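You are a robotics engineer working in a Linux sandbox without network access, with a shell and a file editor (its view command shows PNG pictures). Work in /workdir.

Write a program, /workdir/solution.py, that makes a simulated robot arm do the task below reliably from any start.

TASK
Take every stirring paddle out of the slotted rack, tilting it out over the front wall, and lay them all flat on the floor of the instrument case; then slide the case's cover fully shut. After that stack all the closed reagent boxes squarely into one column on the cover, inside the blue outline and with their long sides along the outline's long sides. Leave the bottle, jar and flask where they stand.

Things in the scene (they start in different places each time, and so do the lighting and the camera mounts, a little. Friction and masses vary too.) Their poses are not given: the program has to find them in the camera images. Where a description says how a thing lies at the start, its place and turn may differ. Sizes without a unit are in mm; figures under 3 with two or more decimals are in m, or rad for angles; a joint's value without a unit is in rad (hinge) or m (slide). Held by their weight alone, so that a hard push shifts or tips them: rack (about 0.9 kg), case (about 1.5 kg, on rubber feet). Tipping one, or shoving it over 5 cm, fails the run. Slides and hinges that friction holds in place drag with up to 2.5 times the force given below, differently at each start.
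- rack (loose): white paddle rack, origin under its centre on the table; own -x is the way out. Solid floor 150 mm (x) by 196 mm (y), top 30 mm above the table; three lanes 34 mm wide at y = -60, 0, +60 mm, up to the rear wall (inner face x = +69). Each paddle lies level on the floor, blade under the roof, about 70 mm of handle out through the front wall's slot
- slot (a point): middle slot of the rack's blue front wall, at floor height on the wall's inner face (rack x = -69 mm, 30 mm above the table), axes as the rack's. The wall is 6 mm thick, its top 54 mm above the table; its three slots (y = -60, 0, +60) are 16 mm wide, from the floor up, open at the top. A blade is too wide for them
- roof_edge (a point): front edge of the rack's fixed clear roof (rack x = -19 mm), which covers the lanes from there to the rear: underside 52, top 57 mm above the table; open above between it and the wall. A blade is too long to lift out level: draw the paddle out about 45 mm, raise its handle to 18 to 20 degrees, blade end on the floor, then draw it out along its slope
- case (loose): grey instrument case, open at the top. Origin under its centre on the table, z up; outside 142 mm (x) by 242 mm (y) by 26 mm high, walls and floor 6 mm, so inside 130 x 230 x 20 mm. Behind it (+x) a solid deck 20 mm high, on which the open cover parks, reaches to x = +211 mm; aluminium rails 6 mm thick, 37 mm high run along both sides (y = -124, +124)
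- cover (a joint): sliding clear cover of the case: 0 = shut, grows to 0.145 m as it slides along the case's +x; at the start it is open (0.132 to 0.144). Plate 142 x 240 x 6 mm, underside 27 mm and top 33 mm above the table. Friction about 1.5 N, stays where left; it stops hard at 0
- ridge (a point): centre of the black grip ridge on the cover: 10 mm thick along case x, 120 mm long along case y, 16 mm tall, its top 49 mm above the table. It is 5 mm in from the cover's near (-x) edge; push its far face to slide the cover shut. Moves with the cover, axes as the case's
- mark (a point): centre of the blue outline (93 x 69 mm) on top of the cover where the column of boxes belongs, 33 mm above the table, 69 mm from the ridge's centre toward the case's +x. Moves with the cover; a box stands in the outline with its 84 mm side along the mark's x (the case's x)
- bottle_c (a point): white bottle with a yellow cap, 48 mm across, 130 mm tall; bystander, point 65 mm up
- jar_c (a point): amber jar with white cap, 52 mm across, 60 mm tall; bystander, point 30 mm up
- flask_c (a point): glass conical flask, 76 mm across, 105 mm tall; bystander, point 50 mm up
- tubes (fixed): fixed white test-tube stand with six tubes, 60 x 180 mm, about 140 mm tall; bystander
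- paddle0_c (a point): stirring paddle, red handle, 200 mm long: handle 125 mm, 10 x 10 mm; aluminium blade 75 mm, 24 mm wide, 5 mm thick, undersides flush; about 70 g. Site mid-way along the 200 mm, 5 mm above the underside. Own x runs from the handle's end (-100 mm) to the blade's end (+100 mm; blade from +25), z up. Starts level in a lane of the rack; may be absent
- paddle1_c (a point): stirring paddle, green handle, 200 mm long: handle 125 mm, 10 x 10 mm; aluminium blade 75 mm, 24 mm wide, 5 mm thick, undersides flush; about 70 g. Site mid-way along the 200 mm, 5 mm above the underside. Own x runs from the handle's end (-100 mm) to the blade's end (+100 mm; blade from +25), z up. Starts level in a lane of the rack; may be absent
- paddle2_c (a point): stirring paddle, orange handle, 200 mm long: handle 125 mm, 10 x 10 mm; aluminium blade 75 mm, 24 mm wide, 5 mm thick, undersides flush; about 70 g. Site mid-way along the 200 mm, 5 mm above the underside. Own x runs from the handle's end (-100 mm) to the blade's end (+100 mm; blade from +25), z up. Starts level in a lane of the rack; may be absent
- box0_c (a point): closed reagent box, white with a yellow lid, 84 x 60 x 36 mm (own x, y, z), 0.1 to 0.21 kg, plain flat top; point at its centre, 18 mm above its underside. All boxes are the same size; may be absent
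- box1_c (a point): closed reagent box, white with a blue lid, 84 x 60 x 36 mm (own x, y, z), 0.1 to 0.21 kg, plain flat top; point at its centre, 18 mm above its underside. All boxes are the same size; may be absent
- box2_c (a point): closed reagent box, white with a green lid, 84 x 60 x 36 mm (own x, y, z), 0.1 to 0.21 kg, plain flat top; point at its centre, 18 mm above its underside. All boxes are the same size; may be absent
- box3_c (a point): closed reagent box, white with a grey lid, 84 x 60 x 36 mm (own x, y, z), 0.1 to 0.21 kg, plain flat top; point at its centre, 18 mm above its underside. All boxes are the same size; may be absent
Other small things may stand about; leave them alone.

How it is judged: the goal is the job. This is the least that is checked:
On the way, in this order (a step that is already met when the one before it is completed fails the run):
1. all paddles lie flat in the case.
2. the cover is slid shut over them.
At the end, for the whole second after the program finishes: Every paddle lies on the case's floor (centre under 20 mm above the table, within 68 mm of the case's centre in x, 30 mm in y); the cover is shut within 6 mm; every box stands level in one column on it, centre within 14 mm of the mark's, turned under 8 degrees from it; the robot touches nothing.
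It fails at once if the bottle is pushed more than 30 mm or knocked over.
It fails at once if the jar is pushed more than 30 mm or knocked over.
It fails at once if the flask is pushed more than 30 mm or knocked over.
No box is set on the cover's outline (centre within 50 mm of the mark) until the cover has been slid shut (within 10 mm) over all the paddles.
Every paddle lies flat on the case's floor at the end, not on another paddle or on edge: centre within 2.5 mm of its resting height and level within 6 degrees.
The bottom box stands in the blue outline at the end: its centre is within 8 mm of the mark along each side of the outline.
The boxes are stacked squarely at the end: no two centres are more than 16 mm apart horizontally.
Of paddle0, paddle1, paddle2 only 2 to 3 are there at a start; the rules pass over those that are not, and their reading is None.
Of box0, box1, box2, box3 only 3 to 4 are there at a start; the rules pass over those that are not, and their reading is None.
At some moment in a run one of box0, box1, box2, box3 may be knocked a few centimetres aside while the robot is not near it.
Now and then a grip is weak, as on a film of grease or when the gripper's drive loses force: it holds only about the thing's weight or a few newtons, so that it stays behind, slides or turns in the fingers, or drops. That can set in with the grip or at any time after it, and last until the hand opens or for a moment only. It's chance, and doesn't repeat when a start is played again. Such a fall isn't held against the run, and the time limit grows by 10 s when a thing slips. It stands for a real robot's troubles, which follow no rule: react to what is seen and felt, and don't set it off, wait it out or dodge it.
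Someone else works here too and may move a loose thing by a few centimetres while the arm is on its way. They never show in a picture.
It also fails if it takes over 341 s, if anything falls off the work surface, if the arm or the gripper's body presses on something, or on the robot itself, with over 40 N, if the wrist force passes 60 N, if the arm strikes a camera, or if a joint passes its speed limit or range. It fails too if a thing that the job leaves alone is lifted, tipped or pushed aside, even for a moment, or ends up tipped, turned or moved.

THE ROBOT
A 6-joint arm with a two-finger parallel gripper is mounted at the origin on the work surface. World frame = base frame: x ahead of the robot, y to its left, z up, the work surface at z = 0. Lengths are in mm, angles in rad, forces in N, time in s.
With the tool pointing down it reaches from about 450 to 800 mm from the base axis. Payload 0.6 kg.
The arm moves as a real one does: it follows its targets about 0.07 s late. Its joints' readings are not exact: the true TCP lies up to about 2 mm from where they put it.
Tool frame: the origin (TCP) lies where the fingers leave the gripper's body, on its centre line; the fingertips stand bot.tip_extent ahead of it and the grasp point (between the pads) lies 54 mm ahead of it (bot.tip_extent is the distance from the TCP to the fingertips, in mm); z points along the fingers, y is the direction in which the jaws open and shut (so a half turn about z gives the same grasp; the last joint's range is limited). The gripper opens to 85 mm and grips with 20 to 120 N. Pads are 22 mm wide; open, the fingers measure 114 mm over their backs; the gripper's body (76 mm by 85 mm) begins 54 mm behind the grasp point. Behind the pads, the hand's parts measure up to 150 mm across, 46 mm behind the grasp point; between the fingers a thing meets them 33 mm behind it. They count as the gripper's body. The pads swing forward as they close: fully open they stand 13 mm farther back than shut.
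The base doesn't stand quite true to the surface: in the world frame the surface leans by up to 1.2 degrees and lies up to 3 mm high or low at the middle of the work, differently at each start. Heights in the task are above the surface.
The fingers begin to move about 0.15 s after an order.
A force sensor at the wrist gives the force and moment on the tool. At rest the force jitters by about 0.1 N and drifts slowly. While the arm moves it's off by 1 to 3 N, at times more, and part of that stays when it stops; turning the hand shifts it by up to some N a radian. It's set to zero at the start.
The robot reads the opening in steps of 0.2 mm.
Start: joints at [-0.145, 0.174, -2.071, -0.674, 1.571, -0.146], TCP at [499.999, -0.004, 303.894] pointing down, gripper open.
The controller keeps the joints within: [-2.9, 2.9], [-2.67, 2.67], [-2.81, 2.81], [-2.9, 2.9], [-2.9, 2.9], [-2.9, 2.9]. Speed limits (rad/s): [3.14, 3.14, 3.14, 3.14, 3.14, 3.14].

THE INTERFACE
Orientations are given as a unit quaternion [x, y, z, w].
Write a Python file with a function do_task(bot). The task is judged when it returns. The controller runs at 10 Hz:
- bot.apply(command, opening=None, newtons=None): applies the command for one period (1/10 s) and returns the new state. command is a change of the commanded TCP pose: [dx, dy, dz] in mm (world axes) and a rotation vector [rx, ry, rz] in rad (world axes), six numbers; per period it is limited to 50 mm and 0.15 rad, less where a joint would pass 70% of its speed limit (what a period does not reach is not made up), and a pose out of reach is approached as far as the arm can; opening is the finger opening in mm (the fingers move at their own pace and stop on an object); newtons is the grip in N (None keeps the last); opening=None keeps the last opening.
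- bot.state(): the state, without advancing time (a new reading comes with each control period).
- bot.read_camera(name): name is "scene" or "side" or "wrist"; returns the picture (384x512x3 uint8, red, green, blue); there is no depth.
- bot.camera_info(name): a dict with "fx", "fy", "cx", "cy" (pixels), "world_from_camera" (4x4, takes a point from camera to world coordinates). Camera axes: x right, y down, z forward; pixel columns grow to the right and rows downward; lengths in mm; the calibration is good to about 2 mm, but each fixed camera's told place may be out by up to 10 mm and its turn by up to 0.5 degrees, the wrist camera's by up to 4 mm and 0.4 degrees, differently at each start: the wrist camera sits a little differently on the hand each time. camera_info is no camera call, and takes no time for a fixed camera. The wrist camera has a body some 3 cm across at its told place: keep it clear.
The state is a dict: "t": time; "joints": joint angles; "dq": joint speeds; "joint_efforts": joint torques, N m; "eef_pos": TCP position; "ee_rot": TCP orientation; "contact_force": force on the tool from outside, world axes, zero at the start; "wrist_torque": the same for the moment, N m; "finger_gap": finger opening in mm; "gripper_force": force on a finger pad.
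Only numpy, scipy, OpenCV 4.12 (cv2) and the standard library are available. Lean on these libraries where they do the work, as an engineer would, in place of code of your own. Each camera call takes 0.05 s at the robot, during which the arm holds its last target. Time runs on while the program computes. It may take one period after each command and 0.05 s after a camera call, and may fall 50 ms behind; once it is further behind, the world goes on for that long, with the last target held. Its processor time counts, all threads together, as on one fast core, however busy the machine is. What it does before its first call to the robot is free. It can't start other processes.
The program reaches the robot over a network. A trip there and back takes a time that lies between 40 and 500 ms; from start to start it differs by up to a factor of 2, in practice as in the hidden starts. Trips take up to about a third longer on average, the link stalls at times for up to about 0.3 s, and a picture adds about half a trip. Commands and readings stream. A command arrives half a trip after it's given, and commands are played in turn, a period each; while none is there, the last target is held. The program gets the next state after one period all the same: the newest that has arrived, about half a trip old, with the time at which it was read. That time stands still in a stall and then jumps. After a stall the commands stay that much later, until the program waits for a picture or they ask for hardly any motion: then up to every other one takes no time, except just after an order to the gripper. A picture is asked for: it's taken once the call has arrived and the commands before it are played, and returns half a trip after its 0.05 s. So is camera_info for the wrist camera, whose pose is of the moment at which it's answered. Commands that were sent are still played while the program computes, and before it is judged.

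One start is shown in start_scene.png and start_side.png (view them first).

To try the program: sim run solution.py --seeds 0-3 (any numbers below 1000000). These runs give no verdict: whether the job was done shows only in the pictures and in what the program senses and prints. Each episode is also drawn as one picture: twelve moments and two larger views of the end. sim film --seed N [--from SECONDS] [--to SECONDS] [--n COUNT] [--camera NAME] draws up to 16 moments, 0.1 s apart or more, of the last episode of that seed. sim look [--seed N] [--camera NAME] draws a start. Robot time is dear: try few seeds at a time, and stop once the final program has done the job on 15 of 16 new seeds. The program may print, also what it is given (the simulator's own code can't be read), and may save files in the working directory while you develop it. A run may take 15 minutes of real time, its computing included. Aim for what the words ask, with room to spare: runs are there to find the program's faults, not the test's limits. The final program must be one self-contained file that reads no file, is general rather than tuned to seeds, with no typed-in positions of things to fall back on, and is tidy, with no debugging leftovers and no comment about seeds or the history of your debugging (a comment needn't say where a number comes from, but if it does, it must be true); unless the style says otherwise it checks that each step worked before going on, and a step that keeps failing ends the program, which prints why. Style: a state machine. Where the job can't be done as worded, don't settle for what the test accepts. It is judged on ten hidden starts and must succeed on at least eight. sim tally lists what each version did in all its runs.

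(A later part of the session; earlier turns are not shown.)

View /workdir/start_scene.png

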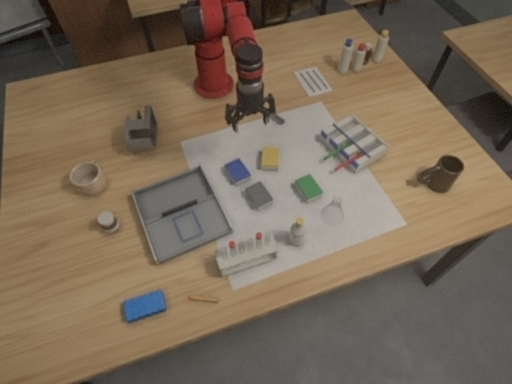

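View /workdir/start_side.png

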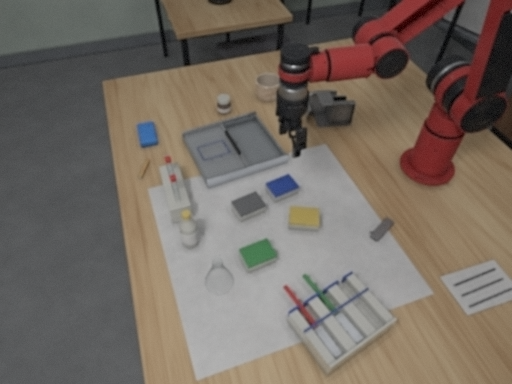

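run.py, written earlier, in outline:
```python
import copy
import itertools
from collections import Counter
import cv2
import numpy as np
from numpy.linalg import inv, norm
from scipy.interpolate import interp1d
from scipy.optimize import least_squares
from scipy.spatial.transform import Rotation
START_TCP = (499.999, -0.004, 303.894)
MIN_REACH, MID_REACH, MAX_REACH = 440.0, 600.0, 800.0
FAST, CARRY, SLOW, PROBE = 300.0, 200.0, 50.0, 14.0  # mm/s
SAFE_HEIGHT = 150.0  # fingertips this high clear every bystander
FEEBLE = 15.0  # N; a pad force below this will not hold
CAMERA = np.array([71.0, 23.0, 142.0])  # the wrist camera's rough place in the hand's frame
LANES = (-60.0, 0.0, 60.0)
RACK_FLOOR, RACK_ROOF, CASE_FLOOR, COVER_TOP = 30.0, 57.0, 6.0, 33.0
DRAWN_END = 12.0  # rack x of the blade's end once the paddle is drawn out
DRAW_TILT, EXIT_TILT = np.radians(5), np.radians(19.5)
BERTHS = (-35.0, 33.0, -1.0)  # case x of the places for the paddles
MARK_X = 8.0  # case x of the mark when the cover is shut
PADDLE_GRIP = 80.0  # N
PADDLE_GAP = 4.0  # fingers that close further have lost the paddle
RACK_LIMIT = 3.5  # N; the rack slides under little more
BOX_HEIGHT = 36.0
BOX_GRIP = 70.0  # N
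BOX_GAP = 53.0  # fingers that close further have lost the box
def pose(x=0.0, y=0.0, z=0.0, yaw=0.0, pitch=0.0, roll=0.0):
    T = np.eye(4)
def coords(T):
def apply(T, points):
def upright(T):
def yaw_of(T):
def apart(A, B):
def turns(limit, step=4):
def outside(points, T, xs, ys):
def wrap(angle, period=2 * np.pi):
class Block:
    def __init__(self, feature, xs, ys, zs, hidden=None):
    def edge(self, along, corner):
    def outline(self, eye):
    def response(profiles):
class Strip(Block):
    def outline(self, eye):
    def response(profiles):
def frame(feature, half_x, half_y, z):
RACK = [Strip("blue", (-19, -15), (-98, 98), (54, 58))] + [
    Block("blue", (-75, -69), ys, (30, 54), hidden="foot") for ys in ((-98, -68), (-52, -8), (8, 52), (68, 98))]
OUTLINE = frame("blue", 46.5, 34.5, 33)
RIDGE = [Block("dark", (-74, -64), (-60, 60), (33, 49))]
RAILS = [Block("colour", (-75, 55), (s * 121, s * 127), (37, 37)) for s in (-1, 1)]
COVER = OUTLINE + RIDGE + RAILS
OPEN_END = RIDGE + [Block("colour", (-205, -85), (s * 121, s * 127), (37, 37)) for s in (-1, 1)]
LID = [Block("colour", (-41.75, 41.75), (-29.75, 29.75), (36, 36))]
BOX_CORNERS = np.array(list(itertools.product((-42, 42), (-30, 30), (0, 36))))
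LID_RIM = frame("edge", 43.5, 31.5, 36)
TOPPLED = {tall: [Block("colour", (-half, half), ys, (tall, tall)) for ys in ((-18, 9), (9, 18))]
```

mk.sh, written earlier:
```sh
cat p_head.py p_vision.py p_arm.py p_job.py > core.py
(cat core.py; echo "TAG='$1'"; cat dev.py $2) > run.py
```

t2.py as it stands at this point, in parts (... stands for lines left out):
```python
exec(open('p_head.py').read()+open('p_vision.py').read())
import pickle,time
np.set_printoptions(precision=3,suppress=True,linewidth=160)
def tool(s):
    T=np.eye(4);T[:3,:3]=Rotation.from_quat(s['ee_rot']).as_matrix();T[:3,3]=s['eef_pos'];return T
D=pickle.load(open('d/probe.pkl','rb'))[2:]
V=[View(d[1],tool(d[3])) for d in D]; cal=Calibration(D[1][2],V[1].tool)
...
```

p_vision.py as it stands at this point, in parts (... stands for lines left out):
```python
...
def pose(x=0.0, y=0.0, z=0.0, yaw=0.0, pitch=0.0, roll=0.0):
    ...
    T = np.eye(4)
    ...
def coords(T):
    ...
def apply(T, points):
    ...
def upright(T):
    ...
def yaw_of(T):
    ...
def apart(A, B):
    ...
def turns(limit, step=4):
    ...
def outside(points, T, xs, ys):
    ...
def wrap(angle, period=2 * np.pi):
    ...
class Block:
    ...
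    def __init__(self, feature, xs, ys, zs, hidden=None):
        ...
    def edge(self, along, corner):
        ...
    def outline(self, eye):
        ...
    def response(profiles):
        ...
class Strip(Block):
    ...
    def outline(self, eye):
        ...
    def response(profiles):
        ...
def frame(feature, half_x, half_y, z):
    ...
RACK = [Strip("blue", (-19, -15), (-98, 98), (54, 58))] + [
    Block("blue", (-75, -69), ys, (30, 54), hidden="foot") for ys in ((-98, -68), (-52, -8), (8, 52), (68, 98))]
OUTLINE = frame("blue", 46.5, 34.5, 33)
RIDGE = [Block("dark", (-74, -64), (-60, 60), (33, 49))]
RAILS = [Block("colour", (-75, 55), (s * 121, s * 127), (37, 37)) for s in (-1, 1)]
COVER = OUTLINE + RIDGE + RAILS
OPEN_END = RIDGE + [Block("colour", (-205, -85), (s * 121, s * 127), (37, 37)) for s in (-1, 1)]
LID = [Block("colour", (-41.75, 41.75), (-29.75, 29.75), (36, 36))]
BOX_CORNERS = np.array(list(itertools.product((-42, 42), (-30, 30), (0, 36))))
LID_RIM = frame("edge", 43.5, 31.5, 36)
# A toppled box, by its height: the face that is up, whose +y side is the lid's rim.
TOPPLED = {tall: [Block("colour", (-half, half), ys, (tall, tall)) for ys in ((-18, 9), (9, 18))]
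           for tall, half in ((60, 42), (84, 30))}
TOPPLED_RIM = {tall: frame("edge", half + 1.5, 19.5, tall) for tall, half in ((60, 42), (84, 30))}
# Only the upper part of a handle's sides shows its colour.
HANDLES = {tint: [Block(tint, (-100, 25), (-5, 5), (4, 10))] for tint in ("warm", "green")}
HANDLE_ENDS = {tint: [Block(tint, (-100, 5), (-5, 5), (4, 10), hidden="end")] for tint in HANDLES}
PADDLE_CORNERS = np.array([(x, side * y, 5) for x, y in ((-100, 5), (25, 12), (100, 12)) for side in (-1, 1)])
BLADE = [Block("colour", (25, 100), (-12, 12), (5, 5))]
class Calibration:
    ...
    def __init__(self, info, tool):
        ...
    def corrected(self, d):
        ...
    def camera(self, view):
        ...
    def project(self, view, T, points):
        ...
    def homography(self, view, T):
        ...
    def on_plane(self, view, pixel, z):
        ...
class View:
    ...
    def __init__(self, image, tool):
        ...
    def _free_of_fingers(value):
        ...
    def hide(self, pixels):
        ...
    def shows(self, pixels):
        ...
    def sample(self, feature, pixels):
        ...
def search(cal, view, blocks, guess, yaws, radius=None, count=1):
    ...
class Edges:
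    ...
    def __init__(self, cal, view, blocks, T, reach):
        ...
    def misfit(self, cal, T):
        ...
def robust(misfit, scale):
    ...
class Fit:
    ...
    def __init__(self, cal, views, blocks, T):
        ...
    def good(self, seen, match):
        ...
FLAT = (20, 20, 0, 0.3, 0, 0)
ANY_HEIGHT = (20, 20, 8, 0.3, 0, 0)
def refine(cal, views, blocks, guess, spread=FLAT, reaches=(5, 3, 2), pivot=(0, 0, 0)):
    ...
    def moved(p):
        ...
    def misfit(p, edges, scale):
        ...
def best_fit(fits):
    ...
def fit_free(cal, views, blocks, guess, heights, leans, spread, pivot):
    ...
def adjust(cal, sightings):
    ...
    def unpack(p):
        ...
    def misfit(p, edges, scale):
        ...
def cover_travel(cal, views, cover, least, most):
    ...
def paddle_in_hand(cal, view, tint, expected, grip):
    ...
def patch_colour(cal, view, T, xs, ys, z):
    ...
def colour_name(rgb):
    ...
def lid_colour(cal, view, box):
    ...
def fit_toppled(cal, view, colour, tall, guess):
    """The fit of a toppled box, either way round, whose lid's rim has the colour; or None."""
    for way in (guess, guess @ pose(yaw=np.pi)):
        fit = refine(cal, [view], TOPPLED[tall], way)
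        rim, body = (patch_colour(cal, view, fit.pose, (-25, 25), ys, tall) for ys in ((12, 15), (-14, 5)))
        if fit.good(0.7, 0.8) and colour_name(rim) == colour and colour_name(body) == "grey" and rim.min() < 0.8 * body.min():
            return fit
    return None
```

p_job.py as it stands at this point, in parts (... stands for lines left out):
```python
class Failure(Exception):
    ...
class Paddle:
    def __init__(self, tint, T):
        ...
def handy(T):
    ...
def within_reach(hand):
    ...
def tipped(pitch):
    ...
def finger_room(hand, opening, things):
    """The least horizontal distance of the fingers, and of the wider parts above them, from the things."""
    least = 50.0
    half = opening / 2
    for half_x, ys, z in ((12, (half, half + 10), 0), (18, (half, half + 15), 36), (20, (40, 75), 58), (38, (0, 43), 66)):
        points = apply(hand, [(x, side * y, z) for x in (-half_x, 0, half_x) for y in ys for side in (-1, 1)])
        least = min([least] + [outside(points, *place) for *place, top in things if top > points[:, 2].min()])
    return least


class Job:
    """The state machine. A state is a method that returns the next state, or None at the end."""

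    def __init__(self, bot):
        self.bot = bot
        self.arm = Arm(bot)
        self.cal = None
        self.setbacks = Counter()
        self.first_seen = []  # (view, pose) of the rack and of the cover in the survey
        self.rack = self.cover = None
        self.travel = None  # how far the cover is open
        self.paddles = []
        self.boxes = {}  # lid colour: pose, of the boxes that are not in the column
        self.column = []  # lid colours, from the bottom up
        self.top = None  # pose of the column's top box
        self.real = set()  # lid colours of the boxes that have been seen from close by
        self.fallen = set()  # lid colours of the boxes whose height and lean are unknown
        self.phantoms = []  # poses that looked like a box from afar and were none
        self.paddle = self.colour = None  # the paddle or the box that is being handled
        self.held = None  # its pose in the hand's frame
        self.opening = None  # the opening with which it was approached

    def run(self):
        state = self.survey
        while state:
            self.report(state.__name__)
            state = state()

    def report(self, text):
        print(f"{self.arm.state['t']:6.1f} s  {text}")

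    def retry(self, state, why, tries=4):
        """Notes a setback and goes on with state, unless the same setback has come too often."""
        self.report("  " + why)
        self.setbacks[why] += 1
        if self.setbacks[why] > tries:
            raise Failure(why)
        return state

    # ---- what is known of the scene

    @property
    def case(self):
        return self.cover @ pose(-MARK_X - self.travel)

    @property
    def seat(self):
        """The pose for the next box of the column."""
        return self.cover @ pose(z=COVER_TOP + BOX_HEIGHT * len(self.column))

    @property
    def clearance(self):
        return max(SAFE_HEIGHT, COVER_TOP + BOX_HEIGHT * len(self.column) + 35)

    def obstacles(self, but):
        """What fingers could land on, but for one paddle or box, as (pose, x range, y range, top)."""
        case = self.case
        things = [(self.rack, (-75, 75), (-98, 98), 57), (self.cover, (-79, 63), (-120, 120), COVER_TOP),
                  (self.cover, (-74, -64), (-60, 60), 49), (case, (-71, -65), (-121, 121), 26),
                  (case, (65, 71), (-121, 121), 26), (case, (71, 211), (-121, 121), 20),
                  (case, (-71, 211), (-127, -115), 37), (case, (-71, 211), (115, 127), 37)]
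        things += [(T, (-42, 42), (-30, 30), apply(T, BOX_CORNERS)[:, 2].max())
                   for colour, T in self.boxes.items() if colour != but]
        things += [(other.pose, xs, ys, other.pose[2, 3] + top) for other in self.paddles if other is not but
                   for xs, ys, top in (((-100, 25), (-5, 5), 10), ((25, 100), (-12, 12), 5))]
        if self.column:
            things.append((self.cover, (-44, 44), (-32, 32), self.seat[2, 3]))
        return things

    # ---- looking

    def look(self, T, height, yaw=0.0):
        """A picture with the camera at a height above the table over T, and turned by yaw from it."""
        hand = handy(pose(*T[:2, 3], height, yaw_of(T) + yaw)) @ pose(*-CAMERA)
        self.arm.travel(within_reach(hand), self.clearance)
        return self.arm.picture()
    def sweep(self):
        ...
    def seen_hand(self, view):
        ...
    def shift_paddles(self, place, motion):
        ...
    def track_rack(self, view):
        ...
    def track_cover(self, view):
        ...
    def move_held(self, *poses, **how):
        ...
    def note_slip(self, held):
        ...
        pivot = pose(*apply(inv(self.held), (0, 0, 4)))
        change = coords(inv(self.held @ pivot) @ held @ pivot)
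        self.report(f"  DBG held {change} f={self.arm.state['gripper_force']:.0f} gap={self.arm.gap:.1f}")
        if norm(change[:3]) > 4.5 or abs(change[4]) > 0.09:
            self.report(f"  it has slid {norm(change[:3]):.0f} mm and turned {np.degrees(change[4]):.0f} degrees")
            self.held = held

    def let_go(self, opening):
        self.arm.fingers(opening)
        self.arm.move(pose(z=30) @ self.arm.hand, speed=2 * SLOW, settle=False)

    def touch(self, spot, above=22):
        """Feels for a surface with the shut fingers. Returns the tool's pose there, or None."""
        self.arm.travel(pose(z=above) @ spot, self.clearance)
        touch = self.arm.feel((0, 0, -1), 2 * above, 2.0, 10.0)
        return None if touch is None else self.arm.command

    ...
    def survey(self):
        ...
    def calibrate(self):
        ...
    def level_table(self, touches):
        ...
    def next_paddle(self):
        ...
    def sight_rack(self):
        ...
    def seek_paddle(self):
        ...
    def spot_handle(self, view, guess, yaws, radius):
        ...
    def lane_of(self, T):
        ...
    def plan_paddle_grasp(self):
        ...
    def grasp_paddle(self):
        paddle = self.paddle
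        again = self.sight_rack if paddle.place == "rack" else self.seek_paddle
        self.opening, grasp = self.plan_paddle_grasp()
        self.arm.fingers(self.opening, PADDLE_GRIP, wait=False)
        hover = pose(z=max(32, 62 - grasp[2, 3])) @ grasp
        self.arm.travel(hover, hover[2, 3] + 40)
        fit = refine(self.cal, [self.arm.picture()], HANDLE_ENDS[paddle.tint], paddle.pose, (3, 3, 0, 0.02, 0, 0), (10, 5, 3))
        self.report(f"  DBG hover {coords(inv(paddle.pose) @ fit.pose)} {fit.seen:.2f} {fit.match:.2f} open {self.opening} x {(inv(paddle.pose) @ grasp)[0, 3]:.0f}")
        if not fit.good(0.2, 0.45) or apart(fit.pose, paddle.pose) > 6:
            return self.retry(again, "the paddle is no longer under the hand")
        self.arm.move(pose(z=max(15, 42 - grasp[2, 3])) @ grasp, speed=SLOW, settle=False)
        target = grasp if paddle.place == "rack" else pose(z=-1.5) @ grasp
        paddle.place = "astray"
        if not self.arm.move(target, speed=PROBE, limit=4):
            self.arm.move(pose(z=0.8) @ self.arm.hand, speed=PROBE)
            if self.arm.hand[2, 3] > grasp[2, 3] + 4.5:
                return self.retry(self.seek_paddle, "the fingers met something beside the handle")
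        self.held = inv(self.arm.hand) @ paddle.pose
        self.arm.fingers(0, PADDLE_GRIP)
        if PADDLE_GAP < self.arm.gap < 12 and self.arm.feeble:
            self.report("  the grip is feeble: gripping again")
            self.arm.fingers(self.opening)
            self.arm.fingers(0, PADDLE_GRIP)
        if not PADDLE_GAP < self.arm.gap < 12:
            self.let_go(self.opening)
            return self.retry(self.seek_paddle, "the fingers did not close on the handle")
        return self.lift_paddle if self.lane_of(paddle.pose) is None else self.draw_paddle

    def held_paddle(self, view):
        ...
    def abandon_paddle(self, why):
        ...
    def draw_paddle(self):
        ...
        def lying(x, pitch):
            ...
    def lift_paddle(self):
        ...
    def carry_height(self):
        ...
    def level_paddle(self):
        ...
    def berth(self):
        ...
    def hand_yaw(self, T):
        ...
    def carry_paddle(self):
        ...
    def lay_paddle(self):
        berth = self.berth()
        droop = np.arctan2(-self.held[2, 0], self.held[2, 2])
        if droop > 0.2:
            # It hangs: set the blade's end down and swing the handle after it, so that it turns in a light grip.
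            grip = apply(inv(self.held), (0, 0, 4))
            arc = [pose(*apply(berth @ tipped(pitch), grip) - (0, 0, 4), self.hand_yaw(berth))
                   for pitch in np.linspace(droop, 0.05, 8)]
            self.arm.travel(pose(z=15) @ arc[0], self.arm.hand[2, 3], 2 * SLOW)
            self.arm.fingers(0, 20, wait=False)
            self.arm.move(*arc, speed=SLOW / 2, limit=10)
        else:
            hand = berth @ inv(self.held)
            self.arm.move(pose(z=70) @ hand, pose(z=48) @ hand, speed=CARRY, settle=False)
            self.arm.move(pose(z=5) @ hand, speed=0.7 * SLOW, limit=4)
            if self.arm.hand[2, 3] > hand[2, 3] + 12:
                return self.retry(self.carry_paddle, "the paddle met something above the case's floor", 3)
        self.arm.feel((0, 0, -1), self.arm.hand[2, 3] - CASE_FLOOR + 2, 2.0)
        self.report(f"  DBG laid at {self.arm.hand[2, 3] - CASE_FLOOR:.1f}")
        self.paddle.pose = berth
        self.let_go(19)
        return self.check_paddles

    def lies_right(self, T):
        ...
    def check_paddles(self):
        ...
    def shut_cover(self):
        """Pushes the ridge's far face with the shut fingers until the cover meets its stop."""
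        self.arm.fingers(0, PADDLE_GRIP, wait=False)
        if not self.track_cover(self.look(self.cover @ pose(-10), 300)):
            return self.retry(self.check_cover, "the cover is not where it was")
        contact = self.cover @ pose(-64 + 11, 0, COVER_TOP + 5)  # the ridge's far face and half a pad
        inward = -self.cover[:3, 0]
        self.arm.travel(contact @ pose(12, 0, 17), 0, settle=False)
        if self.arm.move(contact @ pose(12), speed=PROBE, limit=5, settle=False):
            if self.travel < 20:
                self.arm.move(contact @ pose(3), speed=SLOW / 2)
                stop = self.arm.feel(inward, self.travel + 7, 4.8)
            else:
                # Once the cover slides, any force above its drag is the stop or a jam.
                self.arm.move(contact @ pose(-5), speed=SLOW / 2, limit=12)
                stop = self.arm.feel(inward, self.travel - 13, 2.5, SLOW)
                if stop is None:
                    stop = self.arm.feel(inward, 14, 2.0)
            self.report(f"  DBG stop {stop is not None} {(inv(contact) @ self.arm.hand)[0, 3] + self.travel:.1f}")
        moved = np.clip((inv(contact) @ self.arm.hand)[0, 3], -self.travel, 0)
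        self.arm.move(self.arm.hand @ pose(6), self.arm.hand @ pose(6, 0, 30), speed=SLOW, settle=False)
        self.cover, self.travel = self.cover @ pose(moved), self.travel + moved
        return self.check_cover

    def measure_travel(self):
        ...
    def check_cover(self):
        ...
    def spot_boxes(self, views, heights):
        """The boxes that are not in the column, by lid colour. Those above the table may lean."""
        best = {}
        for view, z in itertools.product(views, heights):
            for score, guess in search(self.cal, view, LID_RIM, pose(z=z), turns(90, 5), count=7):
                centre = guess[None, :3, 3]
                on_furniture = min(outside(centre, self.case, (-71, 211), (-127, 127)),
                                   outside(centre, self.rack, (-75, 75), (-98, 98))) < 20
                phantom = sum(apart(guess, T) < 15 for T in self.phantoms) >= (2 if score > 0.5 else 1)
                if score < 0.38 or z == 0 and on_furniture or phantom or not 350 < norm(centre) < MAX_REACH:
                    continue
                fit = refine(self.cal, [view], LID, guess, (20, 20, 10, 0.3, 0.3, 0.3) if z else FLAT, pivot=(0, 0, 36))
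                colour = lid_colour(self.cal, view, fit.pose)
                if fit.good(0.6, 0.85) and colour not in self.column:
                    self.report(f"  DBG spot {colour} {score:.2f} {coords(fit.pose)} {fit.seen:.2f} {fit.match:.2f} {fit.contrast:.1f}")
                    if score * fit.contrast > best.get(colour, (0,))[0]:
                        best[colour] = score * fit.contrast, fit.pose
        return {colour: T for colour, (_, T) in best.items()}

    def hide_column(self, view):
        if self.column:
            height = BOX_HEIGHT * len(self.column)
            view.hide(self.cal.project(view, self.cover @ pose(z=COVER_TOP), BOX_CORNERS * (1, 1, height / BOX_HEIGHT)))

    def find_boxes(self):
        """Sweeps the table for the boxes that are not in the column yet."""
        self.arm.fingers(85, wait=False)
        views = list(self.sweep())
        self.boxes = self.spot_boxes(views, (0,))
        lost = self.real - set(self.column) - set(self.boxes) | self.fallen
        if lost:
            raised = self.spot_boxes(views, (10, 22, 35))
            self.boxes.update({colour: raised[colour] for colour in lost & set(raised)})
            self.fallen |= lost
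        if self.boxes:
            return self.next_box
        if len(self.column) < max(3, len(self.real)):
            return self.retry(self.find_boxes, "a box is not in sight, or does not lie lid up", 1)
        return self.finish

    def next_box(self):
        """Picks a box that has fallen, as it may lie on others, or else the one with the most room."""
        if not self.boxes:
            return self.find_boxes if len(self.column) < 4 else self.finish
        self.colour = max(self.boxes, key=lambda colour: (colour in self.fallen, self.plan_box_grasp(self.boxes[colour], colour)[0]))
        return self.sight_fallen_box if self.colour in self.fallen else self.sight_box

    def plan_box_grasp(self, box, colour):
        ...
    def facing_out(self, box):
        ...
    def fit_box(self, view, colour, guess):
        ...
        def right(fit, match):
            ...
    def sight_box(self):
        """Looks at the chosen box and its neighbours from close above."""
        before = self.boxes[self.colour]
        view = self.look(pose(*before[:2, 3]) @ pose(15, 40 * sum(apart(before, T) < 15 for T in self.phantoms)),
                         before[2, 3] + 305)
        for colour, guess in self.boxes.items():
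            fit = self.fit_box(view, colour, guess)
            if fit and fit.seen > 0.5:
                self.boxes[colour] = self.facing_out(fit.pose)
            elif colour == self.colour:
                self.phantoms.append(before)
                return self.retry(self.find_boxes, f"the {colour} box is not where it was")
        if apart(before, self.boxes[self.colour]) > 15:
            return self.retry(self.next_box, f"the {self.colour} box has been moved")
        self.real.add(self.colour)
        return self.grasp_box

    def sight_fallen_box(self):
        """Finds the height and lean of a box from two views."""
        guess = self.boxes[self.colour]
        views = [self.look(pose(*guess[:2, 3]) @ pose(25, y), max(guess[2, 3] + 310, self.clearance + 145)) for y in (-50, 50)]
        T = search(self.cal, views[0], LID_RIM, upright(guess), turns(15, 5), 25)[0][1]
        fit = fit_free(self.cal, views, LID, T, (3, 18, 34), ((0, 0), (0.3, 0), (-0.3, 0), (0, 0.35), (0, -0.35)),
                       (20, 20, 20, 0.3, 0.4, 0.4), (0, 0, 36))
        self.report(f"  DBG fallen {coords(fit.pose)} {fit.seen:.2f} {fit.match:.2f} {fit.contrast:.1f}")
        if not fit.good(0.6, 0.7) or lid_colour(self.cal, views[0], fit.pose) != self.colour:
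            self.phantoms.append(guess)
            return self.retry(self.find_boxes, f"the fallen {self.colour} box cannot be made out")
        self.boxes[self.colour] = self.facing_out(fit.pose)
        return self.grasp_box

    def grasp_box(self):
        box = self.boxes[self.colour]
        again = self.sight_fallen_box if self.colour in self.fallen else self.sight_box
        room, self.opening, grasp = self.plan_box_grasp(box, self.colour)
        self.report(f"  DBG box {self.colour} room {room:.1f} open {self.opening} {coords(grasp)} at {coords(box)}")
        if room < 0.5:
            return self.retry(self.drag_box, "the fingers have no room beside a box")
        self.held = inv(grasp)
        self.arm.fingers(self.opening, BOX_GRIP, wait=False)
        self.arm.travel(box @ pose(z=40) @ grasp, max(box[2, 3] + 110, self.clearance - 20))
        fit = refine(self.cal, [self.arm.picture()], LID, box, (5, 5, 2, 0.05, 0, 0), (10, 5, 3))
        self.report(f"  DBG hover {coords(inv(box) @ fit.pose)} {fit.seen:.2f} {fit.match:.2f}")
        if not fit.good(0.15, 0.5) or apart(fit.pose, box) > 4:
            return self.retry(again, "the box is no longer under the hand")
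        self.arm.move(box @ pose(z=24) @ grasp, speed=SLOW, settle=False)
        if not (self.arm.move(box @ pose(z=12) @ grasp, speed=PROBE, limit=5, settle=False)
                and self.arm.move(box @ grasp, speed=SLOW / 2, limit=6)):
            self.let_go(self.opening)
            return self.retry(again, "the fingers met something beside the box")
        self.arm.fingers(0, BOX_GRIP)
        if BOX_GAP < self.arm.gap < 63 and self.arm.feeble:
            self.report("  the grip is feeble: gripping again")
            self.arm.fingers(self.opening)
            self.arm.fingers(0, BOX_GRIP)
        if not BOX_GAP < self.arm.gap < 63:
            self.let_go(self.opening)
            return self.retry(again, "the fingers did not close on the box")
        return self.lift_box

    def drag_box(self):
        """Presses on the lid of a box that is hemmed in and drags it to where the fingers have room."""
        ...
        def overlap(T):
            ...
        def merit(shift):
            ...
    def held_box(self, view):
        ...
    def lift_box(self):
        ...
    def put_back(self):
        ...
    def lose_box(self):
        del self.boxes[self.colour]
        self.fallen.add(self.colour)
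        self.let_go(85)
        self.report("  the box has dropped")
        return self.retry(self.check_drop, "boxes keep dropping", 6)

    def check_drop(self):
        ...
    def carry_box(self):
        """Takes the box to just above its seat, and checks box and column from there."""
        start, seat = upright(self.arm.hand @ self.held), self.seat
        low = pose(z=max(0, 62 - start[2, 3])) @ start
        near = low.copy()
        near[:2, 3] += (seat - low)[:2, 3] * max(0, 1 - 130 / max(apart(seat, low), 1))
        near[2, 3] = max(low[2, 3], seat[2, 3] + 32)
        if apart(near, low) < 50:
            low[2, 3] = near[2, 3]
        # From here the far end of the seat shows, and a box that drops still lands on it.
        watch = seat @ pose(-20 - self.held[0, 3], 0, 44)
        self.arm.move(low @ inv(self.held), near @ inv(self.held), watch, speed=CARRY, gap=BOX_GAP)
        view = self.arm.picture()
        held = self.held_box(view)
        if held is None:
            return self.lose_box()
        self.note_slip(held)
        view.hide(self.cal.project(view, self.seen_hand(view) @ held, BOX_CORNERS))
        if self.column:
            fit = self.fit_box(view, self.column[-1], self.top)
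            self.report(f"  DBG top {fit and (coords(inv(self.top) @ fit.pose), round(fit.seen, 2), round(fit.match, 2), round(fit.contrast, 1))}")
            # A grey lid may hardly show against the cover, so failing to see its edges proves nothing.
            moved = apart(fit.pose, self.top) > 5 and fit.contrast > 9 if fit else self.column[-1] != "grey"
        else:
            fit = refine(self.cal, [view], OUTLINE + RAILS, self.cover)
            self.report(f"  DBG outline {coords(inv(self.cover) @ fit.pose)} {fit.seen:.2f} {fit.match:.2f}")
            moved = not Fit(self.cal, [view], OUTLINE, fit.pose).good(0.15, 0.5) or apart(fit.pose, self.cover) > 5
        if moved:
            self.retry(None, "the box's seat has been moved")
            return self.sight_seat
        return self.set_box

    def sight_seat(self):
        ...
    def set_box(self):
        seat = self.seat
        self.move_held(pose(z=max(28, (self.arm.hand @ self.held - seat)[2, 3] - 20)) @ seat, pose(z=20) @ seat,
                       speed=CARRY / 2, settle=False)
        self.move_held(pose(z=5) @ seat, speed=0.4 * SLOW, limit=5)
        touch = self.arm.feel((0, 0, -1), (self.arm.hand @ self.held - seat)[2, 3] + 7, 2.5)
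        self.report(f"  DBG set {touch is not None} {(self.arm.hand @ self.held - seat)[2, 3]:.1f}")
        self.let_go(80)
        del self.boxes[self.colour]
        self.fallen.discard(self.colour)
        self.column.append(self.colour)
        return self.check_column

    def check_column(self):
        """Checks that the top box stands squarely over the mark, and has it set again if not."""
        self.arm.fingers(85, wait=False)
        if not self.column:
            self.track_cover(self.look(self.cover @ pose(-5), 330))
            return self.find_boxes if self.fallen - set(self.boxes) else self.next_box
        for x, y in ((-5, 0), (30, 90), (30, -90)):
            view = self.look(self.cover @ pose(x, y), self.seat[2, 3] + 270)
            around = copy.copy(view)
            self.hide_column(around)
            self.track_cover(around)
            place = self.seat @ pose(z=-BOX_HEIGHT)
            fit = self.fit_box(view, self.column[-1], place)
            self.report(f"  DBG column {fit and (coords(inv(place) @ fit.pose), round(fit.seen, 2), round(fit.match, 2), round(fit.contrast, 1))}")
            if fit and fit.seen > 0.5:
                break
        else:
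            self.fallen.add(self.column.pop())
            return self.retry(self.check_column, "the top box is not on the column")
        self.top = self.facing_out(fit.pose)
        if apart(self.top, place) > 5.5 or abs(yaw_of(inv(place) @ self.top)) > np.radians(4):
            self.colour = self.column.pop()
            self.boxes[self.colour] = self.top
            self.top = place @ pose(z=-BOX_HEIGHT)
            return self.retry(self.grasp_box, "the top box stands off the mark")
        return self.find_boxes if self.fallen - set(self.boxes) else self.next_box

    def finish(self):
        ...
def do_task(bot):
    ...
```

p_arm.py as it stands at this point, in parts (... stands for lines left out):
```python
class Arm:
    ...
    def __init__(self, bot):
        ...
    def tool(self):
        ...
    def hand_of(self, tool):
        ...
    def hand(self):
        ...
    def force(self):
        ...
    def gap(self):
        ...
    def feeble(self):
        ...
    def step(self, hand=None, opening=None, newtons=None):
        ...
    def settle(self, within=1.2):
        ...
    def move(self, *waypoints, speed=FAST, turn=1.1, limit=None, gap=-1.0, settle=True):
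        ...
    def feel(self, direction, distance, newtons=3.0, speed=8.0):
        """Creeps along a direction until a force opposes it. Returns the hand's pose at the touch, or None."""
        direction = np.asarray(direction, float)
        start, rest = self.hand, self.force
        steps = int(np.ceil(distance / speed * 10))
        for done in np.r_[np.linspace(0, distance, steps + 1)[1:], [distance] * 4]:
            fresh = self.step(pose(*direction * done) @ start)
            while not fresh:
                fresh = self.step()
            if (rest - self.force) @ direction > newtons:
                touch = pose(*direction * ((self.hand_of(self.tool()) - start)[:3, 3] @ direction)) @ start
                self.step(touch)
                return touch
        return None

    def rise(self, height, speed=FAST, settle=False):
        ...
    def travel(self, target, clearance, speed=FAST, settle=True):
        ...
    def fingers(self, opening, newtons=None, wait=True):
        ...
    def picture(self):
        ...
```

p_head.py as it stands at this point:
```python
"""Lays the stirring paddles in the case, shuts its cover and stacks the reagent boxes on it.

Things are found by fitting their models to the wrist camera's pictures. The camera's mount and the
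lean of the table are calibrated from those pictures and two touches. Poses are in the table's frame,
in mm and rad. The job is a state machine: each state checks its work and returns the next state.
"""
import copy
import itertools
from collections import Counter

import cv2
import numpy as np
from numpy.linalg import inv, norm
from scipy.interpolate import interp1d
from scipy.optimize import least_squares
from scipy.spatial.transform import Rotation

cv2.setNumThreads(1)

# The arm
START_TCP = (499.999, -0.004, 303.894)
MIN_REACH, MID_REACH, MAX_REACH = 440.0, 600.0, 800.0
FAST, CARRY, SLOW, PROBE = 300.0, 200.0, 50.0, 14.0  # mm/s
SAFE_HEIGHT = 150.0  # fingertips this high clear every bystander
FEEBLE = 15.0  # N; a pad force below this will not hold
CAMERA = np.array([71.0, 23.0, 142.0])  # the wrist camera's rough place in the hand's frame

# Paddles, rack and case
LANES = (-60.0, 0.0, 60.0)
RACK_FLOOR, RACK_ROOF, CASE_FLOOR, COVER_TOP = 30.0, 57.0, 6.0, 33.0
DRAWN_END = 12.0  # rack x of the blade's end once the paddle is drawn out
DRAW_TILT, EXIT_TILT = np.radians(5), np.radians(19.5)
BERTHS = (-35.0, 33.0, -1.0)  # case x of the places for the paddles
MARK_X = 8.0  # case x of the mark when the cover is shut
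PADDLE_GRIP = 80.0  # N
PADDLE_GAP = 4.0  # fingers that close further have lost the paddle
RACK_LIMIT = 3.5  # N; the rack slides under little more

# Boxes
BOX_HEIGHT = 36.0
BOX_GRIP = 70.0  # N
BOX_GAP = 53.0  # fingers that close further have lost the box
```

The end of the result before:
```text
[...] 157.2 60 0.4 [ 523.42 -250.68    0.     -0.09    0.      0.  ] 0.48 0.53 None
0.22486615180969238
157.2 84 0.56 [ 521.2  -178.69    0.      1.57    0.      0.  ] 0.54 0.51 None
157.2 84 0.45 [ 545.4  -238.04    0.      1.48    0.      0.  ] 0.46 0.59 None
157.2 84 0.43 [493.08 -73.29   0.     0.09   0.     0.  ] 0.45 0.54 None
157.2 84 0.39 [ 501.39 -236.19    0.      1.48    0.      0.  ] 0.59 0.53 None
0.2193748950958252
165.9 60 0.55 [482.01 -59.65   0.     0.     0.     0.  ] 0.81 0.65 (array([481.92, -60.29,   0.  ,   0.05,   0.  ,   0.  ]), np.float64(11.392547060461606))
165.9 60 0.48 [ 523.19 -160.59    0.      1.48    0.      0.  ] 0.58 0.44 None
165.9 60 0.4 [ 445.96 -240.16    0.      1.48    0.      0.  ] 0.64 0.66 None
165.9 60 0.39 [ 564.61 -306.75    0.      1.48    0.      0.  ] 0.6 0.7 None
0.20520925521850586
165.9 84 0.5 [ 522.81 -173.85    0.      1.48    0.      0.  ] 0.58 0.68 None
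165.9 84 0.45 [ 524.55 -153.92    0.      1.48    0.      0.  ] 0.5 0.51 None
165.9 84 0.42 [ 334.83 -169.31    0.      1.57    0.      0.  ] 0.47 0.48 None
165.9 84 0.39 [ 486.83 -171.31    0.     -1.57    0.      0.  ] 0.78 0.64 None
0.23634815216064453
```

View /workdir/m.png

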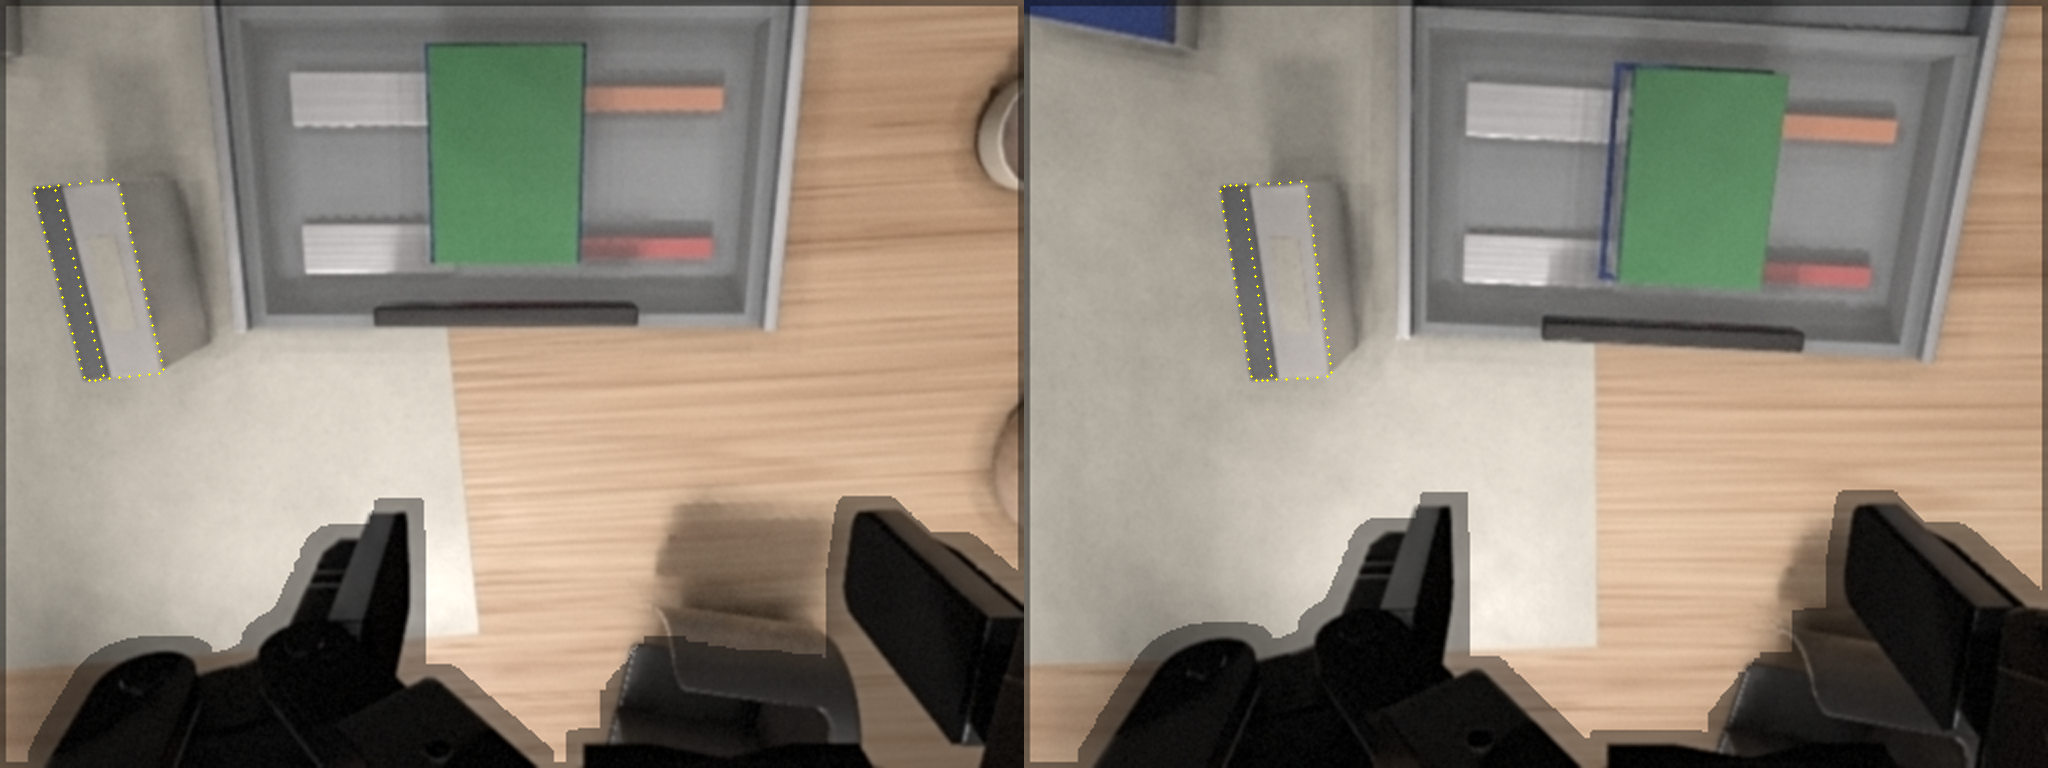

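```bash
cd /workdir; python3 - <<'E'
v=open('p_vision.py').read()
v=v.replace("((-18, 9), (9, 18))","((-18, 8), (8, 18))")
v=v.replace('''fit.good(0.7, 0.8) and colour_name(rim) == colour and colour_name(body) == "grey" and rim.min() < 0.8 * body.min():''','''fit.good(0.7, 0.7) and colour_name(rim) == colour and rim.min() < 0.8 * body.min():''')
v=v.replace("((12, 15), (-14, 5))","((11, 15), (-14, 4))")
open('p_vision.py','w').write(v)
j=open('p_job.py').read()
def rep(a,b,n=1):
    global j
    assert j.count(a)==n,(a,j.count(a))
    j=j.replace(a,b)
rep('''        self.real = set()  # lid colours of the boxes that have been seen from close by
''','''        self.homes = {}  # lid colour: the pose in which the box was first gripped
''')
rep('''        self.phantoms = []''','''        self.toppled = None  # height and pose of a box that lies on its side
        self.phantoms = []''')
rep('''    # ---- looking
''','''    def ground(self, T):
        """The height of what a box would stand on at T: the shut cover, the deck, the rack or the table."""
        tops = ((self.case, (-71, 71), (-127, 127), COVER_TOP), (self.case, (71, 211), (-127, 127), DECK_TOP),
                (self.rack, (-75, 75), (-98, 98), RACK_ROOF))
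        return max([0] + [top for *place, top in tops if outside(T[None, :3, 3], *place) < 0])

    # ---- looking
''')
rep('''    def hide_column(self, view):''','''    def spot_toppled(self, views, colour):
        """The height and the pose of the box if it lies on its side or stands on its end, or None."""
        found = []
        for view, tall, z in itertools.product(views, TOPPLED, (0, DECK_TOP, COVER_TOP)):
            for score, guess in search(self.cal, view, TOPPLED_RIM[tall], pose(z=z), turns(90, 6), count=6):
                if score > 0.38 and self.ground(guess) == z and not self.is_phantom(guess, score):
                    fit = fit_toppled(self.cal, view, colour, tall, guess)
                    found += [(score * fit.contrast, tall, fit.pose)] if fit else []
        return max(found, key=lambda candidate: candidate[0])[1:] if found else None

    def is_phantom(self, guess, score):
        """Whether a closer look has found no box there: twice, if it looks much like one."""
        return sum(apart(guess, T) < 15 for T in self.phantoms) >= (2 if score > 0.5 else 1)

    def hide_column(self, view):''')
rep('''                phantom = sum(apart(guess, T) < 15 for T in self.phantoms) >= (2 if score > 0.5 else 1)
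                if score < 0.38 or z == 0 and on_furniture or phantom or not 350 < norm(centre) < MAX_REACH:
                    continue
''','''                misplaced = z == 0 and on_furniture or not 350 < norm(centre) < MAX_REACH
                if score < 0.38 or misplaced or self.is_phantom(guess, score):
                    continue
''')
rep('''        lost = self.real - set(self.column) - set(self.boxes) | self.fallen
        if lost:
''','''        lost = set(self.homes) - set(self.column) - set(self.boxes) | self.fallen
        for colour in lost - set(self.boxes):
            self.colour, self.toppled = colour, self.spot_toppled(views, colour)
            if self.toppled:
                return self.right_box
        if lost:
''')
rep('''max(3, len(self.real)):
            return self.retry(self.find_boxes, "a box is not in sight, or does not lie lid up", 1)''','''max(3, len(self.homes)):
            return self.retry(self.find_boxes, "a box is not in sight, or lies upside down", 1)''')
rep('''        self.colour = max(self.boxes, key=lambda colour: (colour in self.fallen, self.plan_box_grasp(self.boxes[colour], colour)[0]))
''','''
        def merit(colour):
            faint = colour == "grey" and not self.column  # a grey lid hardly shows against the cover
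            return colour in self.fallen, self.plan_box_grasp(self.boxes[colour], colour)[0] - 3 * faint

        self.colour = max(self.boxes, key=merit)
''')
rep('''        self.real.add(self.colour)
''','')
rep('''        if not fit.good(0.6, 0.7) or lid_colour(self.cal, views[0], fit.pose) != self.colour:
''','''        sunk = fit.pose[2, 3] < self.ground(fit.pose) - 8
        if sunk or not fit.good(0.6, 0.7) or lid_colour(self.cal, views[0], fit.pose) != self.colour:
''')
rep('''    def grasp_box(self):''','''    def right_box(self):
        """Stands a toppled box where it came from, and tips it over onto its underside."""
        tall, guess = self.toppled
        view = self.look(pose(*guess[:2, 3]) @ pose(15), max(guess[2, 3] + tall + 270, self.clearance + 145))
        fit = fit_toppled(self.cal, view, self.colour, tall, guess)
        if not fit:
            self.phantoms.append(guess)
            return self.retry(self.find_boxes, "the toppled box cannot be made out", 2)
        grasp = pose(*apply(fit.pose, (0, 0, tall - 25)), wrap(yaw_of(fit.pose), np.pi))
        self.held = inv(grasp) @ fit.pose
        self.arm.fingers(60, BOX_GRIP, wait=False)
        self.arm.travel(pose(z=27) @ grasp, self.clearance)
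        if self.arm.move(grasp, speed=PROBE, limit=5):
            self.grip(60, BOX_GRIP)
        if not 30 < self.arm.gap < 40:
            self.let_go(60)
            return self.retry(self.find_boxes, "the fingers did not close on the toppled box", 2)
        stands = [upright(self.homes[self.colour]) @ pose(yaw=yaw) @ pose(0, tall / 2) for yaw in (0, np.pi)]
        stand = min(stands, key=lambda T: abs(yaw_of(T @ inv(self.held))))
        self.arm.travel(pose(z=10) @ stand @ inv(self.held), tall + self.clearance - 60, CARRY)
        self.arm.feel((0, 0, -1), 16, 2.5)
        self.arm.fingers(70)
        # One fingertip takes the lid's upper edge round the box's far foot until the box falls.
        arc = [pose(*apply(stand @ pose(0, -18, roll=angle), (0, 36, tall - 17))) @ upright(stand) @ pose(0, -35, -8)
               for angle in np.radians((0, 15, 30, 42))]
        self.arm.move(*(pose(*T[:3, 3], yaw_of(self.arm.hand)) for T in arc), speed=SLOW, limit=10)
        self.fallen.discard(self.colour)
        self.boxes[self.colour] = stand @ pose(0, -18 - tall / 2, 0, 0 if tall == 60 else np.pi / 2)
        return self.retry(self.sight_box, "a box had to be tipped lid up", 3)

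    def grasp_box(self):''')
rep('''pose(*apply(stand @ pose(0, -18, roll=angle), (0, 36, tall - 17))) @ upright(stand) @ pose(0, -35, -8)
               for angle in np.radians((0, 15, 30, 42))]
        self.arm.move(*(pose(*T[:3, 3], yaw_of(self.arm.hand)) for T in arc), speed=SLOW, limit=10)''','''apply(stand, apply(pose(0, -18, roll=angle), (0, 36, tall - 17)) - (0, 35, 8))
               for angle in np.radians((0, 15, 30, 42))]
        self.arm.move(*(pose(*point, yaw_of(self.arm.hand)) for point in arc), speed=SLOW, limit=10)''')
rep('''        self.arm.fingers(0, BOX_GRIP)
        if BOX_GAP < self.arm.gap < 63 and self.arm.feeble:
            self.report("  the grip is feeble: gripping again")
            self.arm.fingers(self.opening)
            self.arm.fingers(0, BOX_GRIP)
        if not BOX_GAP < self.arm.gap < 63:
            self.let_go(self.opening)
            return self.retry(again, "the fingers did not close on the box")
''','''        self.grip(self.opening, BOX_GRIP)
        if not BOX_GAP < self.arm.gap < 63:
            if self.arm.gap < 20:
                self.phantoms += [box, box]
                again = self.find_boxes
            self.let_go(self.opening)
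            return self.retry(again, "the fingers did not close on the box")
        self.homes.setdefault(self.colour, box)
''')
rep('''        self.arm.fingers(0, PADDLE_GRIP)
        if PADDLE_GAP < self.arm.gap < 12 and self.arm.feeble:
            self.report("  the grip is feeble: gripping again")
            self.arm.fingers(self.opening)
            self.arm.fingers(0, PADDLE_GRIP)
''','''        self.grip(self.opening, PADDLE_GRIP)
''')
rep('''    def let_go(self, opening):''','''    def grip(self, opening, newtons):
        """Closes the fingers, and once more from the opening if they hold something only feebly."""
        self.arm.fingers(0, newtons)
        if self.arm.gap > PADDLE_GAP and self.arm.feeble:
            self.report("  the grip is feeble: gripping again")
            self.arm.fingers(opening)
            self.arm.fingers(0, newtons)

    def let_go(self, opening):''')
rep('''            self.arm.move(pose(z=5) @ hand, speed=0.7 * SLOW, limit=4)
''','''            self.arm.move(pose(z=5) @ hand, speed=0.7 * SLOW, limit=4, gap=PADDLE_GAP)
            if self.arm.gap < PADDLE_GAP:
                return self.abandon_paddle("the paddle has dropped")
''')
rep('''        self.move_held(pose(z=max(28, (self.arm.hand @ self.held - seat)[2, 3] - 20)) @ seat, pose(z=20) @ seat,
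                       speed=CARRY / 2, settle=False)
        self.move_held(pose(z=5) @ seat, speed=0.4 * SLOW, limit=5)
        touch = self.arm.feel((0, 0, -1), (self.arm.hand @ self.held - seat)[2, 3] + 7, 2.5)
        self.report(f"  DBG set {touch is not None} {(self.arm.hand @ self.held - seat)[2, 3]:.1f}")
''','''        self.move_held(pose(z=max(34, (self.arm.hand @ self.held - seat)[2, 3] - 20)) @ seat, pose(z=30) @ seat,
                       speed=CARRY / 2, gap=BOX_GAP, settle=False)
        self.move_held(pose(z=5) @ seat, speed=0.4 * SLOW, limit=5, gap=BOX_GAP)
        if self.arm.gap < BOX_GAP:
            return self.lose_box()
        self.arm.feel((0, 0, -1), (self.arm.hand @ self.held - seat)[2, 3] + 7, 2.5)
        self.report(f"  DBG set {(self.arm.hand @ self.held - seat)[2, 3]:.1f}")
''')
rep('''            if fit and fit.seen > 0.5:
                break
        else:''','''            if fit and fit.seen > 0.5 and outside(fit.pose[None, :3, 3], place, (-42, 42), (-30, 30)) < 0:
                break
        else:''')
rep('''            self.retry(None, "the box's seat has been moved")
            return self.sight_seat''','''            return self.retry(self.sight_seat, "the box's seat is not where it was", 6)''')
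rep('''        self.report("  the box has dropped")
        return self.retry(self.check_drop, "boxes keep dropping", 6)''','''        return self.retry(self.check_drop, "the box has dropped", 6)''')
rep('''        touch = self.arm.feel((0, 0, -1), 2 * above, 2.0, 10.0)
        return None if touch is None else self.arm.command''','''        return self.arm.command if self.arm.feel((0, 0, -1), 2 * above, 2.0, 10.0) else None''')
rep('''            if self.travel < 20:
                self.arm.move(contact @ pose(3), speed=SLOW / 2)
                stop = self.arm.feel(inward, self.travel + 7, 4.8)''','''            if self.travel < 20:
                self.arm.move(contact @ pose(3), speed=SLOW / 2)
                self.arm.feel(inward, self.travel + 7, 4.8)''')
rep('''                stop = self.arm.feel(inward, self.travel - 13, 2.5, SLOW)
                if stop is None:
                    stop = self.arm.feel(inward, 14, 2.0)
            self.report(f"  DBG stop {stop is not None} ''','''                if not self.arm.feel(inward, self.travel - 13, 2.5, SLOW):
                    self.arm.feel(inward, 14, 2.0)
            self.report(f"  DBG stop ''')
open('p_job.py','w').write(j)
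a=open('p_arm.py').read()
a=a.replace("Returns the hand's pose at the touch, or None.","Returns whether one did.")
a=a.replace('''                touch = pose(*direction * ((self.hand_of(self.tool()) - start)[:3, 3] @ direction)) @ start
                self.step(touch)
                return touch
        return None''','''                self.step(pose(*direction * ((self.hand_of(self.tool()) - start)[:3, 3] @ direction)) @ start)
                return True
        return False''')
open('p_arm.py','w').write(a)
h=open('p_head.py').read()
h=h.replace("RACK_FLOOR, RACK_ROOF, CASE_FLOOR, COVER_TOP = 30.0, 57.0, 6.0, 33.0","RACK_FLOOR, RACK_ROOF, CASE_FLOOR, DECK_TOP, COVER_TOP = 30.0, 57.0, 6.0, 20.0, 33.0")
open('p_head.py','w').write(h)
E
cat > g.sh <<'E'
cut -c1-170 $1 | awk -v N=${2:-32} '/INJECT/{n=N} n>0{print;n--;next} /^seed|peaks|done|giving|Trace|Error|File| s    [a-z]/{print}'
E
sh mk.sh g "fa.py inj.py"; python3 -c "import run" && sim run run.py --seeds 6 > g1.txt; sh g.sh g1.txt 40 | tail -52
```

```text
     108.1 s    DBG cover [-1.14  0.41  0.  ] 0.63 0.79 10.4
     108.1 s    DBG lies [-34.29  -0.77   6.     1.58   0.     0.  ] 1.00 1.00 blade 1.00 1.00
     108.1 s    DBG lies [35.28 -0.75  6.    1.57  0.    0.  ] 1.00 0.90 blade 1.00 1.00
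     108.1 s  next_paddle
     123.8 s    the cover is open 0.0 mm
       INJECT at 159.1083
     162.0 s    the box has dropped
     162.0 s  check_drop
     162.0 s  check_column
     163.6 s    DBG cover [1.34 0.35 0.  ] 1.00 0.95 17.0
     163.6 s    DBG column (array([-13.89,  67.97,   0.  ,  -0.  ,   0.  ,   0.  ]), 1.0, 0.82, np.float64(12.2))
     165.1 s    DBG cover [2.27 0.05 0.  ] 0.88 0.88 16.0
     165.1 s    DBG column None
     166.9 s    DBG cover [ 2.02  0.77 -0.  ] 0.87 0.87 16.2
     166.9 s    DBG column None
     166.9 s    the top box is not on the column
     166.9 s  check_column
     168.5 s    DBG cover [1.09 0.5  0.  ] 0.97 0.91 16.3
     168.5 s    DBG column (array([ 0.46,  1.09,  0.  , -0.01,  0.  ,  0.  ]), 1.0, 0.78, np.float64(12.7))
     168.5 s  find_boxes
     174.2 s    DBG spot blue 0.86 [628.12   8.71   0.    -0.18   0.     0.  ] 1.00 1.00 19.8
     174.2 s    DBG spot yellow 0.59 [651.18 192.43   0.     0.13   0.     0.  ] 1.00 0.99 12.6
     174.2 s    DBG spot yellow 0.67 [651.09 192.92   0.     0.14   0.     0.  ] 1.00 1.00 13.9
     174.2 s  right_box
     179.5 s    the toppled box cannot be made out
     179.5 s  find_boxes
     185.9 s    DBG spot blue 0.83 [628.2    8.9    0.    -0.18   0.     0.  ] 1.00 1.00 19.7
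     185.9 s    DBG spot yellow 0.60 [651.08 192.57   0.     0.12   0.     0.  ] 1.00 0.99 12.7
     185.9 s    DBG spot yellow 0.65 [651.04 192.59   0.     0.13   0.     0.  ] 1.00 1.00 14.0
     185.9 s  right_box
     191.3 s    the toppled box cannot be made out
     191.3 s  find_boxes
     197.7 s    DBG spot grey 0.42 [ 319.74 -354.3     0.      1.16    0.      0.  ] 1.00 0.87 9.6
     197.7 s    DBG spot blue 0.85 [628.17   8.61   0.    -0.18   0.     0.  ] 1.00 1.00 19.8
     197.7 s    DBG spot yellow 0.60 [651.26 192.4    0.     0.12   0.     0.  ] 1.00 1.00 12.6
     197.7 s    DBG spot yellow 0.66 [651.16 192.56   0.     0.14   0.     0.  ] 1.00 1.00 14.1
     197.7 s    DBG spot blue 0.73 [629.85  10.08   4.14  -0.2   -0.04   0.17] 1.00 1.00 19.9
     197.7 s    DBG spot grey 0.43 [ 327.01 -359.52   12.42    1.19    0.11   -0.09] 1.00 0.87 10.1
     197.7 s    DBG spot grey 0.39 [ 513.59 -165.02   26.12    1.54    0.04    0.12] 1.00 0.90 15.7
     197.7 s    DBG spot blue 0.71 [631.34   4.16  11.85  -0.23  -0.1    0.14] 1.00 1.00 19.9
     197.7 s    DBG spot grey 0.47 [ 538.3  -170.02   34.77   -1.62   -0.09   -0.06] 1.00 0.90 15.5
     197.7 s    DBG spot grey 0.44 [ 515.53 -168.58   34.06    1.54    0.09    0.1 ] 1.00 0.91 15.7
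     197.7 s    DBG spot grey 0.43 [ 332.33 -357.77   21.18    1.18    0.08   -0.11] 1.00 0.88 10.2
     197.7 s    DBG spot grey 0.41 [ 537.37 -316.1    21.41    1.52    0.05   -0.27] 1.00 0.90 15.9
     197.7 s    DBG spot blue 0.65 [632.1   -4.87  24.15  -0.26  -0.16   0.09] 1.00 0.91 17.8
     203.5 s    the fallen grey box cannot be made out
     217.2 s    the fallen grey box cannot be made out
     237.8 s    the fingers did not close on the box
     259.2 s    the fingers did not close on the box
     271.1 s    the toppled box cannot be made out
     271.1 s  giving up: the toppled box cannot be made out
seed 6 drawn, picture: /workdir/pics/film_30_6.png
```

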